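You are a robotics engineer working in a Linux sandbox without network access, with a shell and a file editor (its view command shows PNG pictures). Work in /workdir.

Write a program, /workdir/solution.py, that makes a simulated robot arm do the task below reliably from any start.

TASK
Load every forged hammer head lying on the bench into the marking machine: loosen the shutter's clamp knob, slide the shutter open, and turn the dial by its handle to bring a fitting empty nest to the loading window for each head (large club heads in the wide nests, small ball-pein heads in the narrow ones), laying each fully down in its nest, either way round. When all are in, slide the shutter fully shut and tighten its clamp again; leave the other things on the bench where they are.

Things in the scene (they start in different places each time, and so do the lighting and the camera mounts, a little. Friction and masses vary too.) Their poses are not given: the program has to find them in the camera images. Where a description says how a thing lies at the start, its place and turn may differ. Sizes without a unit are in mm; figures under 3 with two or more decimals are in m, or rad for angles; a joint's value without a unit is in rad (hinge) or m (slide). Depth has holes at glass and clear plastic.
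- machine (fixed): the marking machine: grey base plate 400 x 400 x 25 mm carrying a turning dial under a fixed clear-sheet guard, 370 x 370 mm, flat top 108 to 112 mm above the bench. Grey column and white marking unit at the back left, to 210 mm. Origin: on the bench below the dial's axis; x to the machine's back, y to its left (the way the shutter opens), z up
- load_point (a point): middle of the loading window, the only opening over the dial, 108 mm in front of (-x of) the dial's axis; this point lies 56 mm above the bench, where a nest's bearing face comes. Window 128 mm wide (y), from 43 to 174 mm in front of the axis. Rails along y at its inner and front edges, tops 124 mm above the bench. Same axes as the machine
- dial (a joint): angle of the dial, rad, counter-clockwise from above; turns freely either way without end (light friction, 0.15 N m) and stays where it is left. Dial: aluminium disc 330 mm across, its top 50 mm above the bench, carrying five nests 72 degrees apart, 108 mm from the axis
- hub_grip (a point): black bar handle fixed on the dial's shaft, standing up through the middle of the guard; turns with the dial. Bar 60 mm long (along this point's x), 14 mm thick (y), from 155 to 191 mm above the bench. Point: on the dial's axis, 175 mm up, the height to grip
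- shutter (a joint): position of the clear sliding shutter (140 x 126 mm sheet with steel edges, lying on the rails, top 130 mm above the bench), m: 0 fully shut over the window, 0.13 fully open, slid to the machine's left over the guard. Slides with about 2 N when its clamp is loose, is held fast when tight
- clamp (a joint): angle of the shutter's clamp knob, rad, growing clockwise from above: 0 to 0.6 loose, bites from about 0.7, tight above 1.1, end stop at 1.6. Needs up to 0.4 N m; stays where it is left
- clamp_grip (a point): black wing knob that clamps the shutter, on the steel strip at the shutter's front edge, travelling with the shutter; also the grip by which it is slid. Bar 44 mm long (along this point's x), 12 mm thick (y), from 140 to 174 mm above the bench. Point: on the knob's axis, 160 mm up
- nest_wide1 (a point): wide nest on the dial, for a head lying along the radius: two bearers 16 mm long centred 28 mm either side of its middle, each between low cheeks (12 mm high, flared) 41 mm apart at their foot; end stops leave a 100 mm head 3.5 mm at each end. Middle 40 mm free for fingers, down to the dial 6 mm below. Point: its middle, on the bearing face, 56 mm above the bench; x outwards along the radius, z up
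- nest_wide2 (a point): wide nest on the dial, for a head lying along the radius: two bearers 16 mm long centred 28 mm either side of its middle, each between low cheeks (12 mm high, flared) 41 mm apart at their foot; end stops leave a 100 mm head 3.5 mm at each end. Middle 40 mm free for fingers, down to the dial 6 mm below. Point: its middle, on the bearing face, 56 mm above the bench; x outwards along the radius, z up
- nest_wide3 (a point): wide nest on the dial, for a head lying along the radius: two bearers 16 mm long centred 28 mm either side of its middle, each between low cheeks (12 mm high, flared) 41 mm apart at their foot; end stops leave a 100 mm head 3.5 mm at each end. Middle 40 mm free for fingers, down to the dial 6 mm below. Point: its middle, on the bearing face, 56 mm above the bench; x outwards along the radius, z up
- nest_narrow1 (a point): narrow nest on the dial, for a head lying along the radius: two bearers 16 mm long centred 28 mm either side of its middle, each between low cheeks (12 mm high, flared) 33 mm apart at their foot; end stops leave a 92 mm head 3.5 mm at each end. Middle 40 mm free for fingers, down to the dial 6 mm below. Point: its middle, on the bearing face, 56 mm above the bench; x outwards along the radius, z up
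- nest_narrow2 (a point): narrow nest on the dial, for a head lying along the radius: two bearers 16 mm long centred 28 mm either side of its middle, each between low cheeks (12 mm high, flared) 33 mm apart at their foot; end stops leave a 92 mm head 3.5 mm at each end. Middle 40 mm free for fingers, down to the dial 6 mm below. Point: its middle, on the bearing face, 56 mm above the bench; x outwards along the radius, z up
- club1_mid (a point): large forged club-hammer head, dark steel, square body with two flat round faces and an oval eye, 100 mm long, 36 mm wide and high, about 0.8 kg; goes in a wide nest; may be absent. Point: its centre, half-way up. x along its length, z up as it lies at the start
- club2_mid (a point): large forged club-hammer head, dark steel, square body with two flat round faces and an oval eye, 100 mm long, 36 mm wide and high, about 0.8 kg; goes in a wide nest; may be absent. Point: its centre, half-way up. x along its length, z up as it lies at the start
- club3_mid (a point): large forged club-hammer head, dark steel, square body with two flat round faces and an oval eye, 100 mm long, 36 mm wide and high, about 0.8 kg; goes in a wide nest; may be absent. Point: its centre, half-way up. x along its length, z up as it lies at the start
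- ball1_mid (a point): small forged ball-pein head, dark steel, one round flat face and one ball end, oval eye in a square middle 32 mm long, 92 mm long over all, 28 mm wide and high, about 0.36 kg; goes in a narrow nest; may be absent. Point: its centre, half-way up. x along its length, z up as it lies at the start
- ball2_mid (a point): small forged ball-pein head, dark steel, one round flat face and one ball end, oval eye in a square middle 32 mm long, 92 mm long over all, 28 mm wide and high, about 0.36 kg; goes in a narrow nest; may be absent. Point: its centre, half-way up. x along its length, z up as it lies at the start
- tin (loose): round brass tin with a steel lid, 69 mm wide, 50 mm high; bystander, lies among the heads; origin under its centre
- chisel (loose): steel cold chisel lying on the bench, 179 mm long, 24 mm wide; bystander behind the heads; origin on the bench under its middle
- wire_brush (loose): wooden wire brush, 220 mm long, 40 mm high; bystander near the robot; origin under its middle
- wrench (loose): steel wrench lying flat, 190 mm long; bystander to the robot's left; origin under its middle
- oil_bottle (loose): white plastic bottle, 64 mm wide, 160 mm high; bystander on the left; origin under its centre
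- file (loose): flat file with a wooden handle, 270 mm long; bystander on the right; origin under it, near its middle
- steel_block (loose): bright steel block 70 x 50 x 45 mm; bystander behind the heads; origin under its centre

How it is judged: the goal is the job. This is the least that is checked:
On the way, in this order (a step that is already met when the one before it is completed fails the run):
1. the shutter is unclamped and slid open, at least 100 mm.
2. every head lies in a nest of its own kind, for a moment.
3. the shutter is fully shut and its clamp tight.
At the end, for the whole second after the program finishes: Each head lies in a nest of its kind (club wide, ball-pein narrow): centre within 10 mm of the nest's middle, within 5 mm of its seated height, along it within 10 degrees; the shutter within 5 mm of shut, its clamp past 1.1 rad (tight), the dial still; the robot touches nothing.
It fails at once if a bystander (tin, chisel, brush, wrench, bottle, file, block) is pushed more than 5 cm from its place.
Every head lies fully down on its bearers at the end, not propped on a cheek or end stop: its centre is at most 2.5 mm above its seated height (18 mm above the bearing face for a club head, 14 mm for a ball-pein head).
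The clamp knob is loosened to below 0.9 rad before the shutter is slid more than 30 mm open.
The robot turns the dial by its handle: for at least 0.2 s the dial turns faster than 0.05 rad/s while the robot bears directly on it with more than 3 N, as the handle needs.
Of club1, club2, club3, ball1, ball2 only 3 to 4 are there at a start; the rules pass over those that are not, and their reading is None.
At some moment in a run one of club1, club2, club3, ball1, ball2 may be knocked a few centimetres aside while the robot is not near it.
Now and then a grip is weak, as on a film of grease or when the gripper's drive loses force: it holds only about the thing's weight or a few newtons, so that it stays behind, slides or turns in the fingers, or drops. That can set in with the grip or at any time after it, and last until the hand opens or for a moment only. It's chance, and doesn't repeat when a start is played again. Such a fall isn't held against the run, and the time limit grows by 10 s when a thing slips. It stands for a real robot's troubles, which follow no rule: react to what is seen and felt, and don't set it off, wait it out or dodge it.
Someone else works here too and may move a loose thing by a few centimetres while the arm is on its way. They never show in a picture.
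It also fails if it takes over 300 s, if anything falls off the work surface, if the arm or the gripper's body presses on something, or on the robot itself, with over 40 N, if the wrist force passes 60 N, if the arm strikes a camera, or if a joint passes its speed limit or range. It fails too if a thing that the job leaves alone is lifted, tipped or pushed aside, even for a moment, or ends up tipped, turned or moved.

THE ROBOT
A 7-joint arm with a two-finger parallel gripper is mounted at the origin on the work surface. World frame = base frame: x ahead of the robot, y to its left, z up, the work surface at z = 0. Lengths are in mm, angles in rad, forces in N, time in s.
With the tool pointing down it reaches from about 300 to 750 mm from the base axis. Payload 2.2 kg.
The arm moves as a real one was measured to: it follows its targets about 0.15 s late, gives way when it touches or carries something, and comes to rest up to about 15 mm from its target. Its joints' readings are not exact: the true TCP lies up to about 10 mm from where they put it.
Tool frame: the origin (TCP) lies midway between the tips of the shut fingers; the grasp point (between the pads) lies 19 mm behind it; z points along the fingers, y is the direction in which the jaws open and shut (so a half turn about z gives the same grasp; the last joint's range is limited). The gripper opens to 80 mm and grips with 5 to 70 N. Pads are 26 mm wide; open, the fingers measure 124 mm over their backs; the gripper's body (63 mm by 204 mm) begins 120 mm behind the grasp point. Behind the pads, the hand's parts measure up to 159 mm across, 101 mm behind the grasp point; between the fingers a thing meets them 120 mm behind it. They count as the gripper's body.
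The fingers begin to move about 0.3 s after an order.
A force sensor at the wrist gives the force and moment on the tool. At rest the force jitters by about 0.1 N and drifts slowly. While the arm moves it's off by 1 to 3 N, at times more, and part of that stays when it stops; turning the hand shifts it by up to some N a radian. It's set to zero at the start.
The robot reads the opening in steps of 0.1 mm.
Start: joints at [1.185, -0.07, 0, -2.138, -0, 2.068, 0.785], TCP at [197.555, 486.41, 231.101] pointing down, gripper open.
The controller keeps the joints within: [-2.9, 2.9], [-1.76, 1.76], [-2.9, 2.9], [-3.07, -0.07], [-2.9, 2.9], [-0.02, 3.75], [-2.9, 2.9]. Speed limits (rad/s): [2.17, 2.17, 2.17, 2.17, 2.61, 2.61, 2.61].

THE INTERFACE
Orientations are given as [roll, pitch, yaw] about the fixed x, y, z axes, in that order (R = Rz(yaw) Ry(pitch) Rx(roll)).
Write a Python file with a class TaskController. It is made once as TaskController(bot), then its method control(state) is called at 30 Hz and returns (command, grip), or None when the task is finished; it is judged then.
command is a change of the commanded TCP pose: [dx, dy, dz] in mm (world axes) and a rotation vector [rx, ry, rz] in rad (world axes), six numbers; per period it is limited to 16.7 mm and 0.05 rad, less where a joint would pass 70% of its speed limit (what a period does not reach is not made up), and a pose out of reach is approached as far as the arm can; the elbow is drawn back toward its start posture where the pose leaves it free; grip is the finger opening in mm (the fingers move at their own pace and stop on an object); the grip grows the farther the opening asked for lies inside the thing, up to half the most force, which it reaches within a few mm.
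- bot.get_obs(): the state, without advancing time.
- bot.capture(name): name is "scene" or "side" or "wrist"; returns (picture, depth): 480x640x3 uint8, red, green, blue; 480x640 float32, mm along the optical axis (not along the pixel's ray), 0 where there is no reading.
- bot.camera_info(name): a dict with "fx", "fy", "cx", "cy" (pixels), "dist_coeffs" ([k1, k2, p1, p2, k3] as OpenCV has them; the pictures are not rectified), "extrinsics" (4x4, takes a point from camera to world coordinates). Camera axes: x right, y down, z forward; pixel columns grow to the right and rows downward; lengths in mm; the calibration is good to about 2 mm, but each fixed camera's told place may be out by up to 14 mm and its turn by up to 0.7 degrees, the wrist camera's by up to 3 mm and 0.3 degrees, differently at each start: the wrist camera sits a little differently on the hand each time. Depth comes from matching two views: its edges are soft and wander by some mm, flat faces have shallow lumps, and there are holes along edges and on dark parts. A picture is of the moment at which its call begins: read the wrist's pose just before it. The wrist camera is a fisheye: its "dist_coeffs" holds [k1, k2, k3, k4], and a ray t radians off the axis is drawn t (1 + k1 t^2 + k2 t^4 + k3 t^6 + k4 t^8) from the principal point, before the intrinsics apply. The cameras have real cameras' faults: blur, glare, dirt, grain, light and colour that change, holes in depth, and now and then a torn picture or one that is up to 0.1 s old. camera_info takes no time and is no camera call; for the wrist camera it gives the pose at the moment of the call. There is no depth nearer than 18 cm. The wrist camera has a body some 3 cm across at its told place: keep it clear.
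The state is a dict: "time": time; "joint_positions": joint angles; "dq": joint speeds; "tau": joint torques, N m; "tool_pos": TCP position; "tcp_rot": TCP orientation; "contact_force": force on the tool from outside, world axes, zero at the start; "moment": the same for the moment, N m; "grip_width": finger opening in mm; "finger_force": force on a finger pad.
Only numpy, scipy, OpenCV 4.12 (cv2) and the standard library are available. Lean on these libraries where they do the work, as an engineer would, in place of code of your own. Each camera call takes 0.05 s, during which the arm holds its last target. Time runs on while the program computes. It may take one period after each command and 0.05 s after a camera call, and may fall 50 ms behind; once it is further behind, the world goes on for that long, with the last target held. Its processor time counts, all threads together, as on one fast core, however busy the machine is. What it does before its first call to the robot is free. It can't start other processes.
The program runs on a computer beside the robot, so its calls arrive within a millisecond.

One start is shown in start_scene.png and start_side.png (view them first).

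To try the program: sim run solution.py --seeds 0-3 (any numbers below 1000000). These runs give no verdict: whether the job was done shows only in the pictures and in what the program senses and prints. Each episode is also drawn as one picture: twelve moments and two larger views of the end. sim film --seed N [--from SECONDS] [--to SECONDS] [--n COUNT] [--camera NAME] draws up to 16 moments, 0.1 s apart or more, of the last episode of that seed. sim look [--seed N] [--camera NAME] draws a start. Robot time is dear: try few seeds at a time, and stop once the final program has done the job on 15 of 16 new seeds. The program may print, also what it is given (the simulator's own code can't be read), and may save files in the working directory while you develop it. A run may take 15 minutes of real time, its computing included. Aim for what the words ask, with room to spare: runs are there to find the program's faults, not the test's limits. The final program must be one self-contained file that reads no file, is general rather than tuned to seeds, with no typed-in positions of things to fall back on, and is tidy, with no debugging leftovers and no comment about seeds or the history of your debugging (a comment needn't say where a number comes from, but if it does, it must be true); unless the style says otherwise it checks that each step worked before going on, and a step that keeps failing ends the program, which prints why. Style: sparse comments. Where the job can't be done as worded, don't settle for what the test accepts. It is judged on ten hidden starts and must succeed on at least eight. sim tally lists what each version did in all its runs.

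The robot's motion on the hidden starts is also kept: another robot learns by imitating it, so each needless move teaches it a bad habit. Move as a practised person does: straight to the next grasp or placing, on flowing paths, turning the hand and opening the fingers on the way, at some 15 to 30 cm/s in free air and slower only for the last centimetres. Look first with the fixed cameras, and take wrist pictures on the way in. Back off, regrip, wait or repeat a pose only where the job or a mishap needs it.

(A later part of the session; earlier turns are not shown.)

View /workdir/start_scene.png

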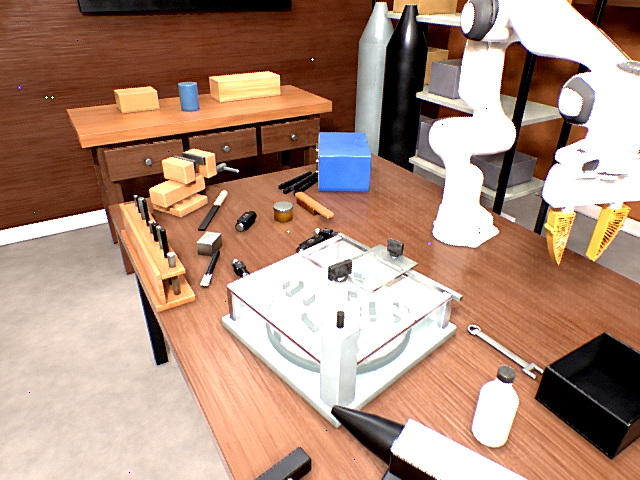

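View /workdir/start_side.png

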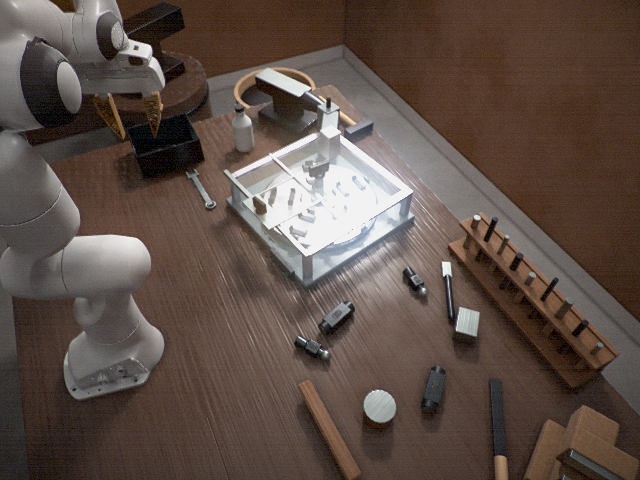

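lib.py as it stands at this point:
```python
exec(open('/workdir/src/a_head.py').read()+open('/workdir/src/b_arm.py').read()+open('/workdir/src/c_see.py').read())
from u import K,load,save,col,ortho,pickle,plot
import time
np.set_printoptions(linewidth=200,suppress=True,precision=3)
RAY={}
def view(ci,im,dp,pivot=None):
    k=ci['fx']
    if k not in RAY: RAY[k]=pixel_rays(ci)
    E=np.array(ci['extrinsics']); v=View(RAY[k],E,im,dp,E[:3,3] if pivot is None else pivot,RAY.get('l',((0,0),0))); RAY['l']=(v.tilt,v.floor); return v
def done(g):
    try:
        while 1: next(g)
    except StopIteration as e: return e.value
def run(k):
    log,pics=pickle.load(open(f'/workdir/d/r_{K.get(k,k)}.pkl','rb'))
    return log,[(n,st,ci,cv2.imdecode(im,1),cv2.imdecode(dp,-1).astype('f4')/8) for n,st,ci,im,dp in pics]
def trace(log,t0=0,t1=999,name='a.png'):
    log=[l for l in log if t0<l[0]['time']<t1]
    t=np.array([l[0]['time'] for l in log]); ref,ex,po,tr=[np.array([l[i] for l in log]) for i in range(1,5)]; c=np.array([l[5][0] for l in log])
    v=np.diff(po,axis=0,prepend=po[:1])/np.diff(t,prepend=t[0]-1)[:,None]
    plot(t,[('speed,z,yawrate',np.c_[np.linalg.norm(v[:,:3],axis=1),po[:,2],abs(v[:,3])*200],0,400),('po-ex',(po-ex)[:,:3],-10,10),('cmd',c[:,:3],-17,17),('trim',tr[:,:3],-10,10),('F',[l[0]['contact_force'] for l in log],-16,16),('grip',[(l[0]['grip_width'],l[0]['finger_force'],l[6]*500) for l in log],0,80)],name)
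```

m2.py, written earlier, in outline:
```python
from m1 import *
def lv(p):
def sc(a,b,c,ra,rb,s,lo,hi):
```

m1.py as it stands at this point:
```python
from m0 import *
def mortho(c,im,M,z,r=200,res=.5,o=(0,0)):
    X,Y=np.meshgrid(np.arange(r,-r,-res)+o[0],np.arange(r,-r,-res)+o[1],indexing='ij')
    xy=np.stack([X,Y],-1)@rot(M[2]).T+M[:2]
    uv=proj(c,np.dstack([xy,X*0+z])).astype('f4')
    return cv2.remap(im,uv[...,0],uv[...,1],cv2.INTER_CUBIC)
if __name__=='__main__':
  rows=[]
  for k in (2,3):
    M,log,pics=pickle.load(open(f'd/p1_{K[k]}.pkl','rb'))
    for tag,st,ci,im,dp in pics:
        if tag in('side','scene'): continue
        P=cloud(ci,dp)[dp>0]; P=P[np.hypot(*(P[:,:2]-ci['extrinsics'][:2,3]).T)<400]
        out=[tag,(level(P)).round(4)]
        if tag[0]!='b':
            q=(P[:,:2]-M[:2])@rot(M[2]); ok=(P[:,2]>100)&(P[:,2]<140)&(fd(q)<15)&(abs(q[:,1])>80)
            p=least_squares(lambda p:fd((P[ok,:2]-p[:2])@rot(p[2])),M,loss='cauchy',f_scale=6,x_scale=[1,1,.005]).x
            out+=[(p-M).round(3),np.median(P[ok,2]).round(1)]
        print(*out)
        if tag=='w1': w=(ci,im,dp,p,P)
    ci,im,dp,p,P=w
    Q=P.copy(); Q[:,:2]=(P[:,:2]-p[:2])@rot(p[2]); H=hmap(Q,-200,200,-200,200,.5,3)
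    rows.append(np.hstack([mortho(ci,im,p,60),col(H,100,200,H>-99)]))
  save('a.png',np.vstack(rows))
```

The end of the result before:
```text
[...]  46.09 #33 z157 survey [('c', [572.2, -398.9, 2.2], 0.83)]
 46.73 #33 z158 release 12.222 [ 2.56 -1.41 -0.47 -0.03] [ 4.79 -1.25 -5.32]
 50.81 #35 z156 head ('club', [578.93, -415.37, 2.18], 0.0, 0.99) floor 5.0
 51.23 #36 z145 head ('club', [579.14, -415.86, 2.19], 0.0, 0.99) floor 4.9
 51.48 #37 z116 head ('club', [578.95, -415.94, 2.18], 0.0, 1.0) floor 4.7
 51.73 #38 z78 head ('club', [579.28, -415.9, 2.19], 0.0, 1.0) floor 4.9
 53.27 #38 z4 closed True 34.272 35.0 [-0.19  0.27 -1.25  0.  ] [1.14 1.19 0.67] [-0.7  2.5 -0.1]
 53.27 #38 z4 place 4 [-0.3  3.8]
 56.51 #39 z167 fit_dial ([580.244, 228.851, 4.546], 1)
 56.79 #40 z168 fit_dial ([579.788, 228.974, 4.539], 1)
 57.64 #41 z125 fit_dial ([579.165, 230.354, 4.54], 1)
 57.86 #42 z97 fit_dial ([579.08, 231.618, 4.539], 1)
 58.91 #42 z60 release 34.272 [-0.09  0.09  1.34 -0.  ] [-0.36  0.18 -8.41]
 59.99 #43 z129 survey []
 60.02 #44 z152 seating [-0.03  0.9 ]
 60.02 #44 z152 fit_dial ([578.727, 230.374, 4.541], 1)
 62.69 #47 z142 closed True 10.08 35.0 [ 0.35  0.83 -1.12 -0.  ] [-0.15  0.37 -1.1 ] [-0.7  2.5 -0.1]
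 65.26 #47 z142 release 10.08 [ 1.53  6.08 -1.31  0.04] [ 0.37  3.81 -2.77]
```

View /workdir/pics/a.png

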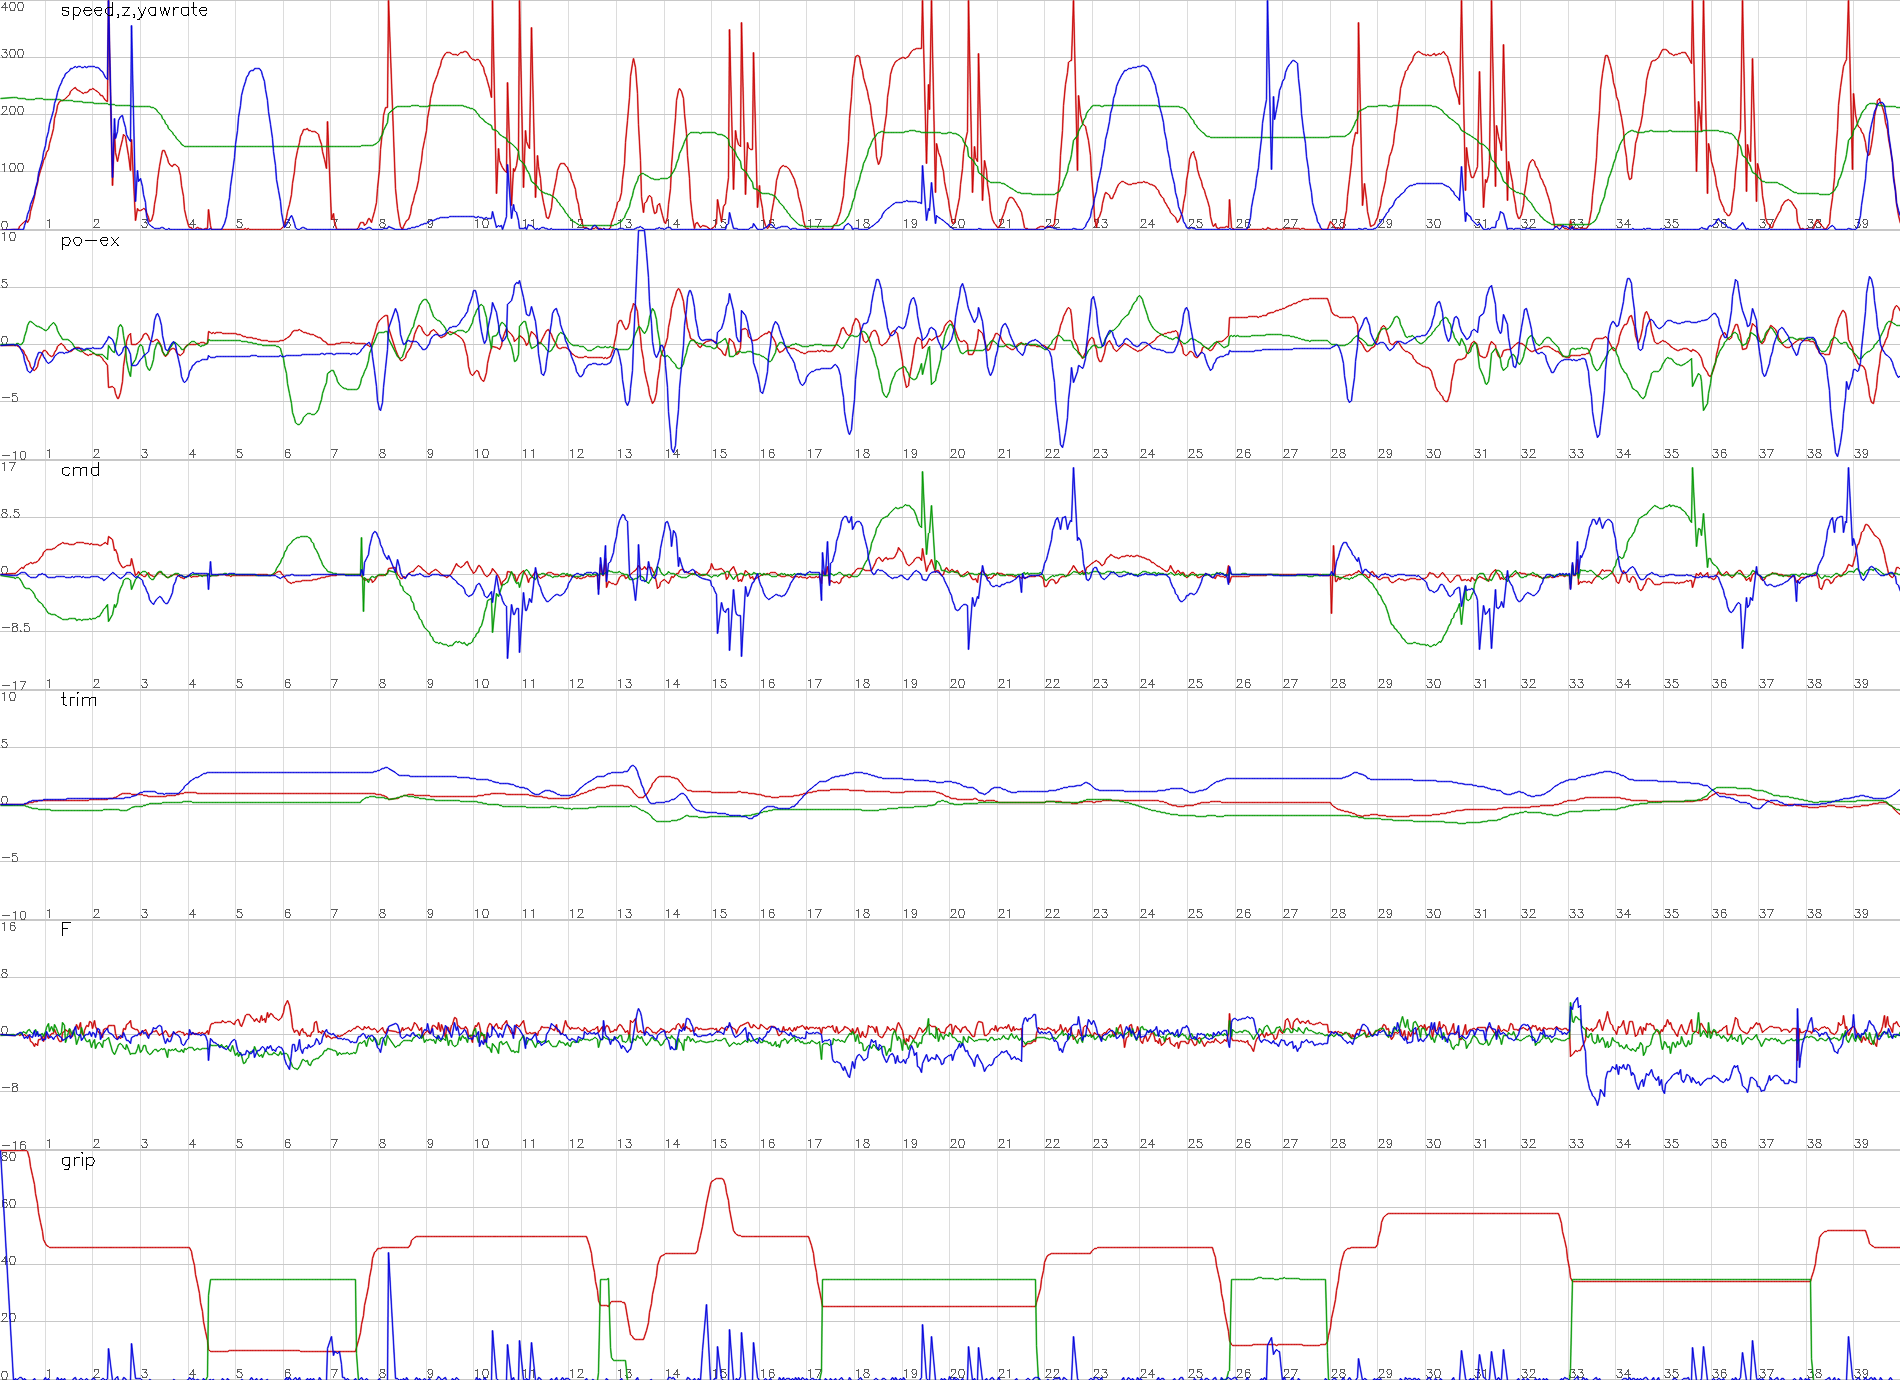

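```bash
cd /workdir; cat > acc.py <<'E'
from lib import *
import re,sys
def acc(k):
    key=K.get(k,k); log,pics=run(k); L=open(f'd/r_{key}.txt').read().split('\n'); out=[]
    for i,l in enumerate(L):
        if ' place ' in l: idx=int(l.split()[4])
        if ' seating [' in l and 'fit_dial ([' in L[i+1]:
            n=int(l.split()[1][1:]); dial=np.array(eval(L[i+1].split('fit_dial')[1])[0]); _,st,ci,im,dp=pics[n]; v=view(ci,im,dp,st['tool_pos']); 
            d=fit_dial(v,[dial],[0,1,2,3,4],(3,3,.02)); nest=nest_pose(d if d is not None else dial,idx)
            base=56+np.median(v.around(dial,160,40,54)[:,2])-50
            h=fit_head(v,Head(LAYOUT[idx],nest,base)); out.append((LAYOUT[idx].name[0],to_local(nest,h.pose[:2]).round(1).tolist(),round(float(wrap(h.pose[2]-nest[2],np.pi)),3)) if h else None)
    return out,pics
if __name__=='__main__':
  from m2 import sc
  rows=[]
  for k in map(int,sys.argv[1:]):
    o,pics=acc(k); print(k,o); A=[]
    for n,st,ci,im,dp in pics:
        if n!='wrist' or st['grip_width']<43: continue
        r=RAY[ci['fx']]; d=dp.ravel(); ok=(d>0)&(d<205)&np.isfinite(r[:,0]); E=ci['extrinsics']; P=(r[ok]*d[ok,None])@E[:3,:3].T+E[:3,3]
        q=Rotation.from_euler('xyz',st['tcp_rot']).inv().apply(P-st['tool_pos']); q=q[(abs(q[:,0])<25)&(abs(q[:,1])<60)&(q[:,2]<4)]; q[:,1]-=np.sign(q[:,1])*(st['grip_width']/2-10); A.append(q)
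    q=np.vstack(A); rows.append(np.hstack([sc(q[:,1],q[:,0],q[:,2],(-30,30),(-20,20),12,-20,5),sc(q[:,1],-q[:,2],q[:,0],(-30,30),(-10,30),12,-15,15)]))
  save('a.png',np.vstack(rows))
E
python3 acc.py 0 1 2
```

View /workdir/pics/a.png

View /workdir/pics/film_40_2.png

```text
0 [('b', [-0.2, -0.8], 0.02), ('c', [1.6, -1.0], 0.01), ('b', [0.2, -2.6], 0.015)]
1 [('b', [0.6, 0.7], -0.007), ('c', [1.2, 2.5], -0.022), ('b', [-1.6, 0.3], -0.011)]
2 [('c', [0.8, 0.1], 0.017), ('c', [0.9, -2.3], 0.012), ('c', [-0.3, -0.1], 0.002)]
```

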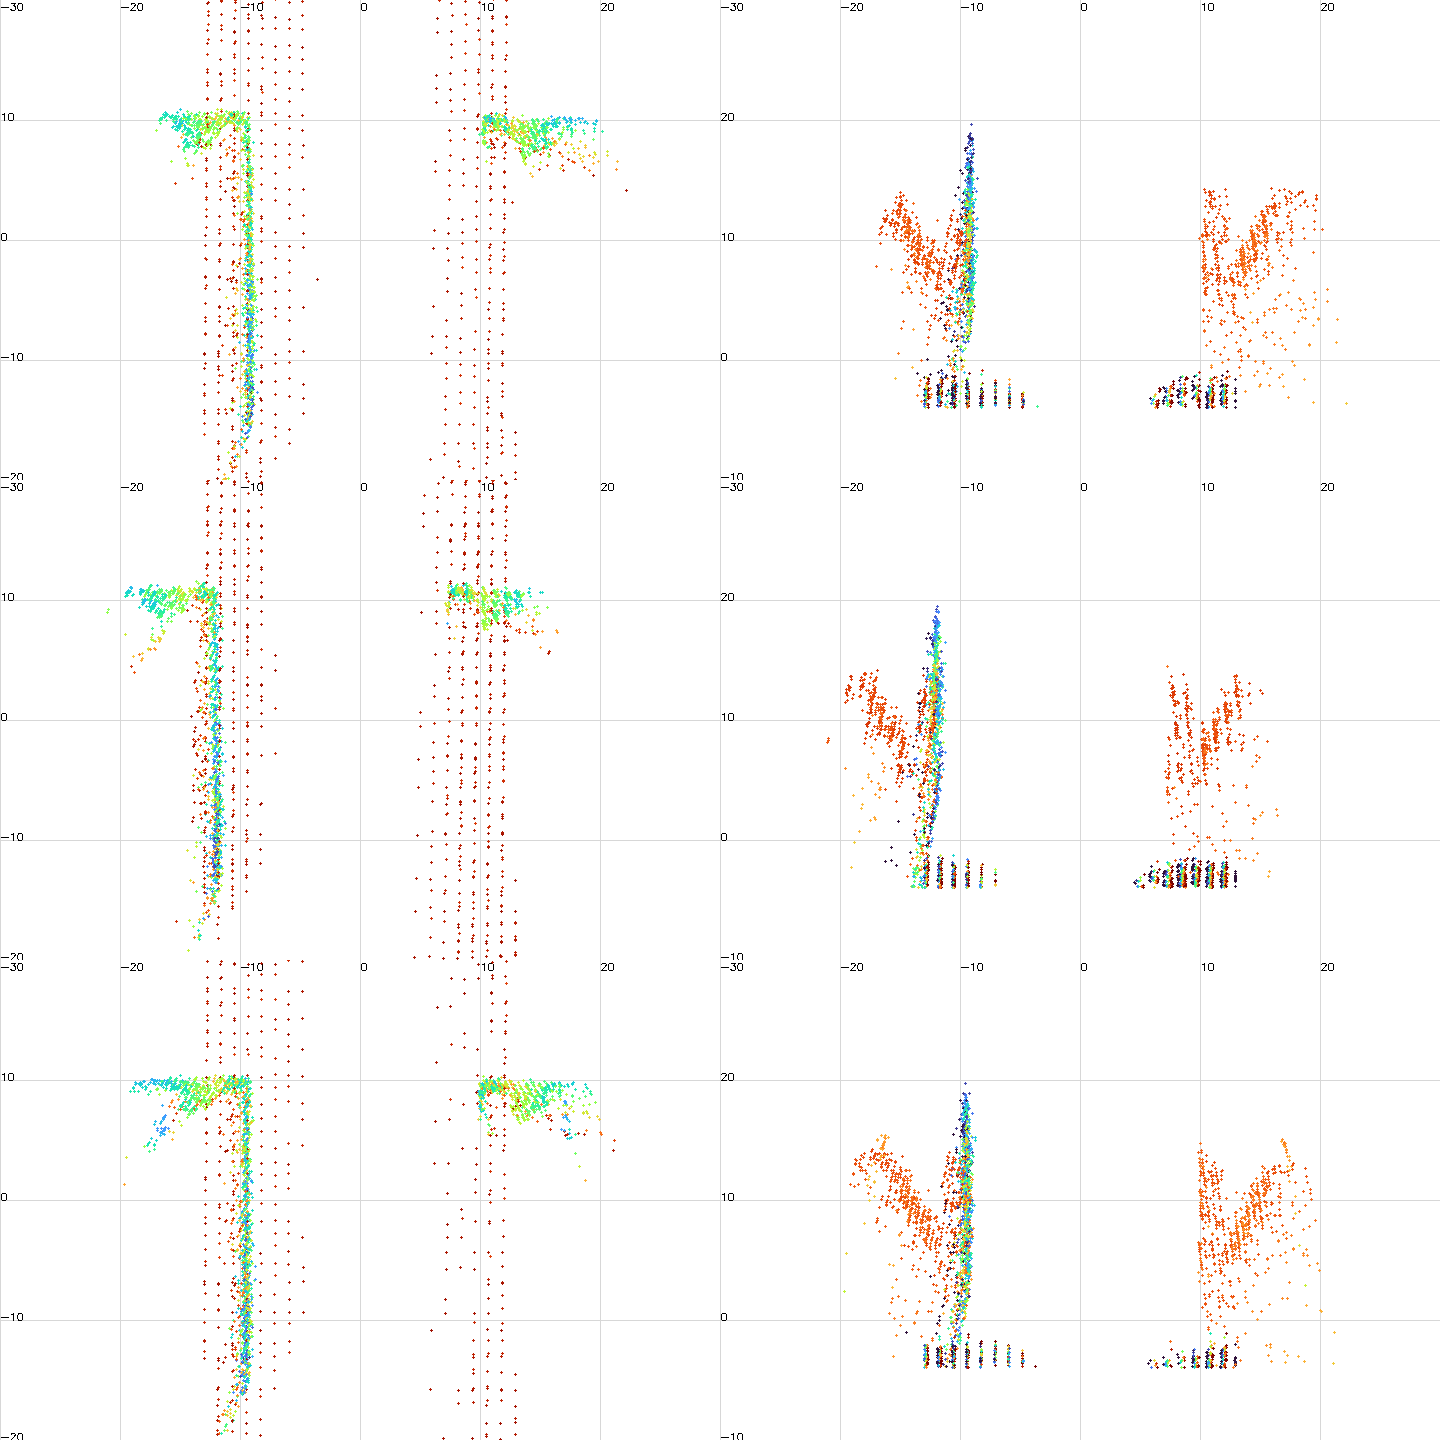

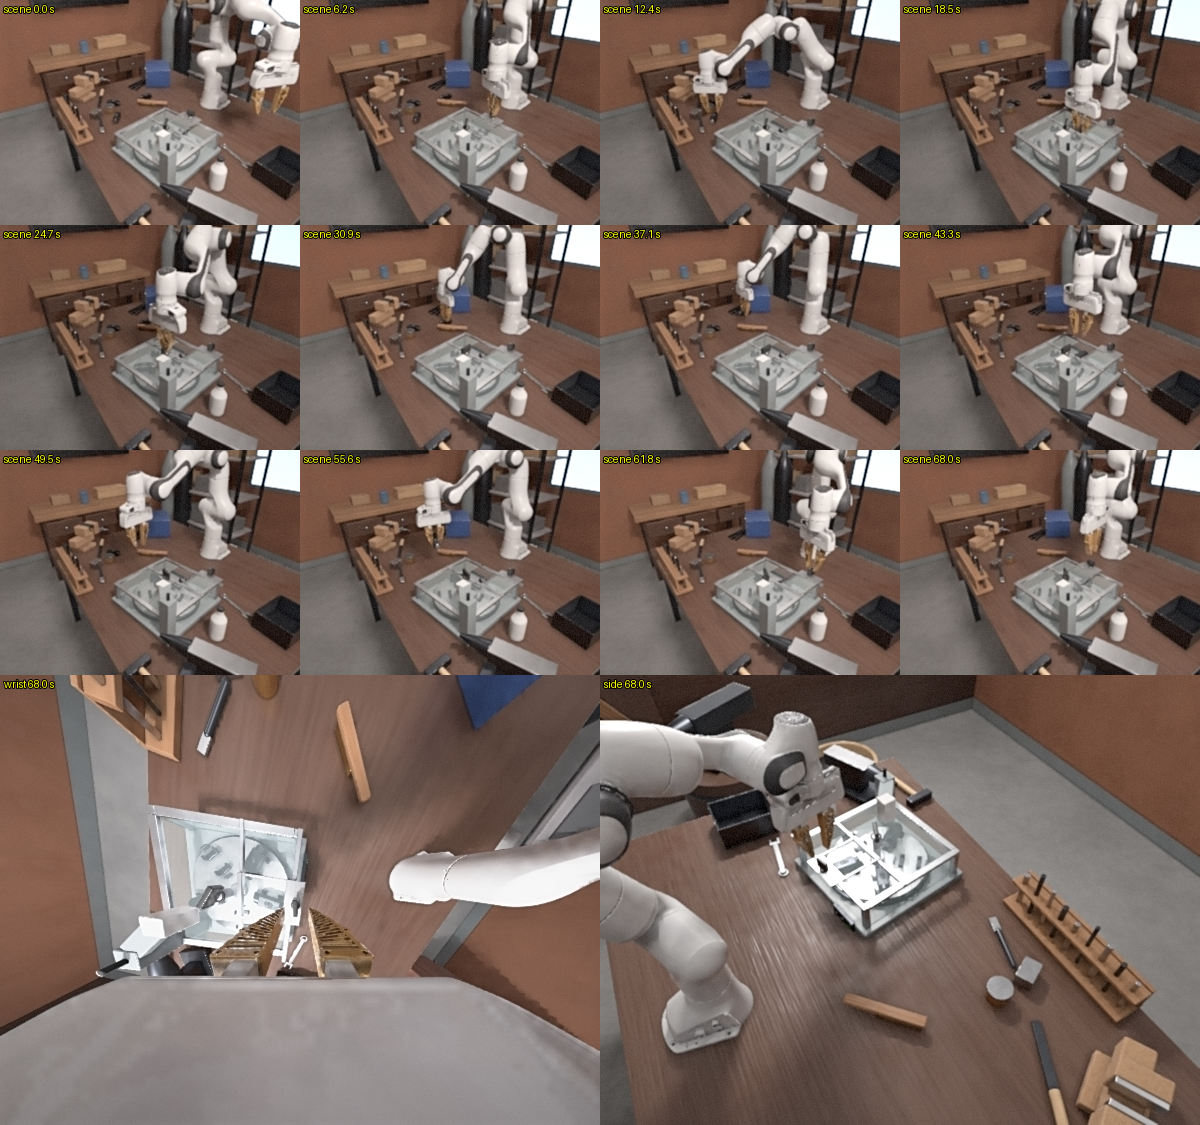

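```bash
cd /workdir; sim film --seed 0 --from 53.4 --to 54.4 --n 6 --camera wrist; sim film --seed 2 --from 60.5 --to 61.5 --n 6 --camera side; python3 -c "
from lib import *
from m1 import mortho
R=[]
for k,M,ns in ((0,[626,182,.143],(44,45,46,47,48)),(2,[578,231,.165],(44,45,46,47,48))):
    log,pics=run(k); print([round(pics[n][1]['time'],1) for n in ns]); R.append(np.hstack([mortho(pics[n][2],pics[n][3],np.array(M),70,190,1) for n in ns]))
save('a.png',np.vstack(R))"
```

View /workdir/pics/a.png

```text
picture: /workdir/pics/part_0_0.png
picture: /workdir/pics/part_1_2.png
[53.3, 53.5, 53.9, 54.2, 59.5]
[60.1, 60.2, 60.7, 61.0, 66.3]
```

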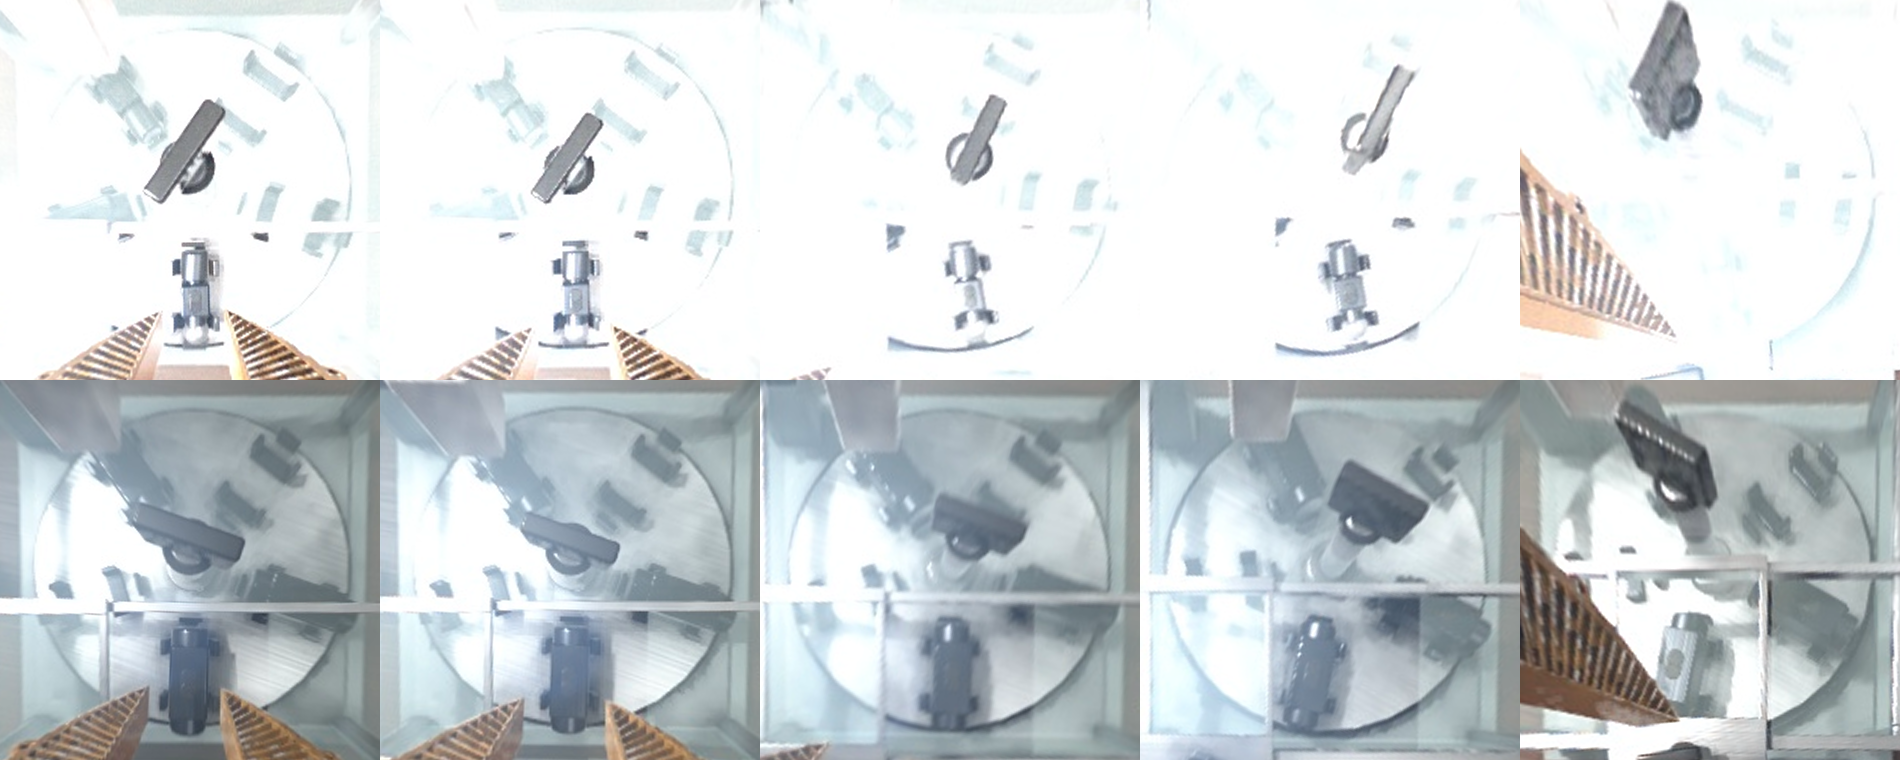

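```bash
cd /workdir; python3 -c "
from lib import *
from m2 import sc
R=[]
for k in (1,3):
  d=load(k); r=[]
  for c in ('side','scene'):
    v=view(*d[c][0]); st=d['st']; q=Rotation.from_euler('xyz',st['tcp_rot']).inv().apply(v.points-st['tool_pos']); q=q[(abs(q[:,0])<60)&(abs(q[:,1])<130)&(q[:,2]<30)&(q[:,2]>-180)]
    r.append(sc(q[:,1],-q[:,2],q[:,0],(-120,120),(-20,170),3.5,-40,40))
  R.append(np.hstack(r))
save('a.png',np.vstack(R))"
```

View /workdir/pics/a.png

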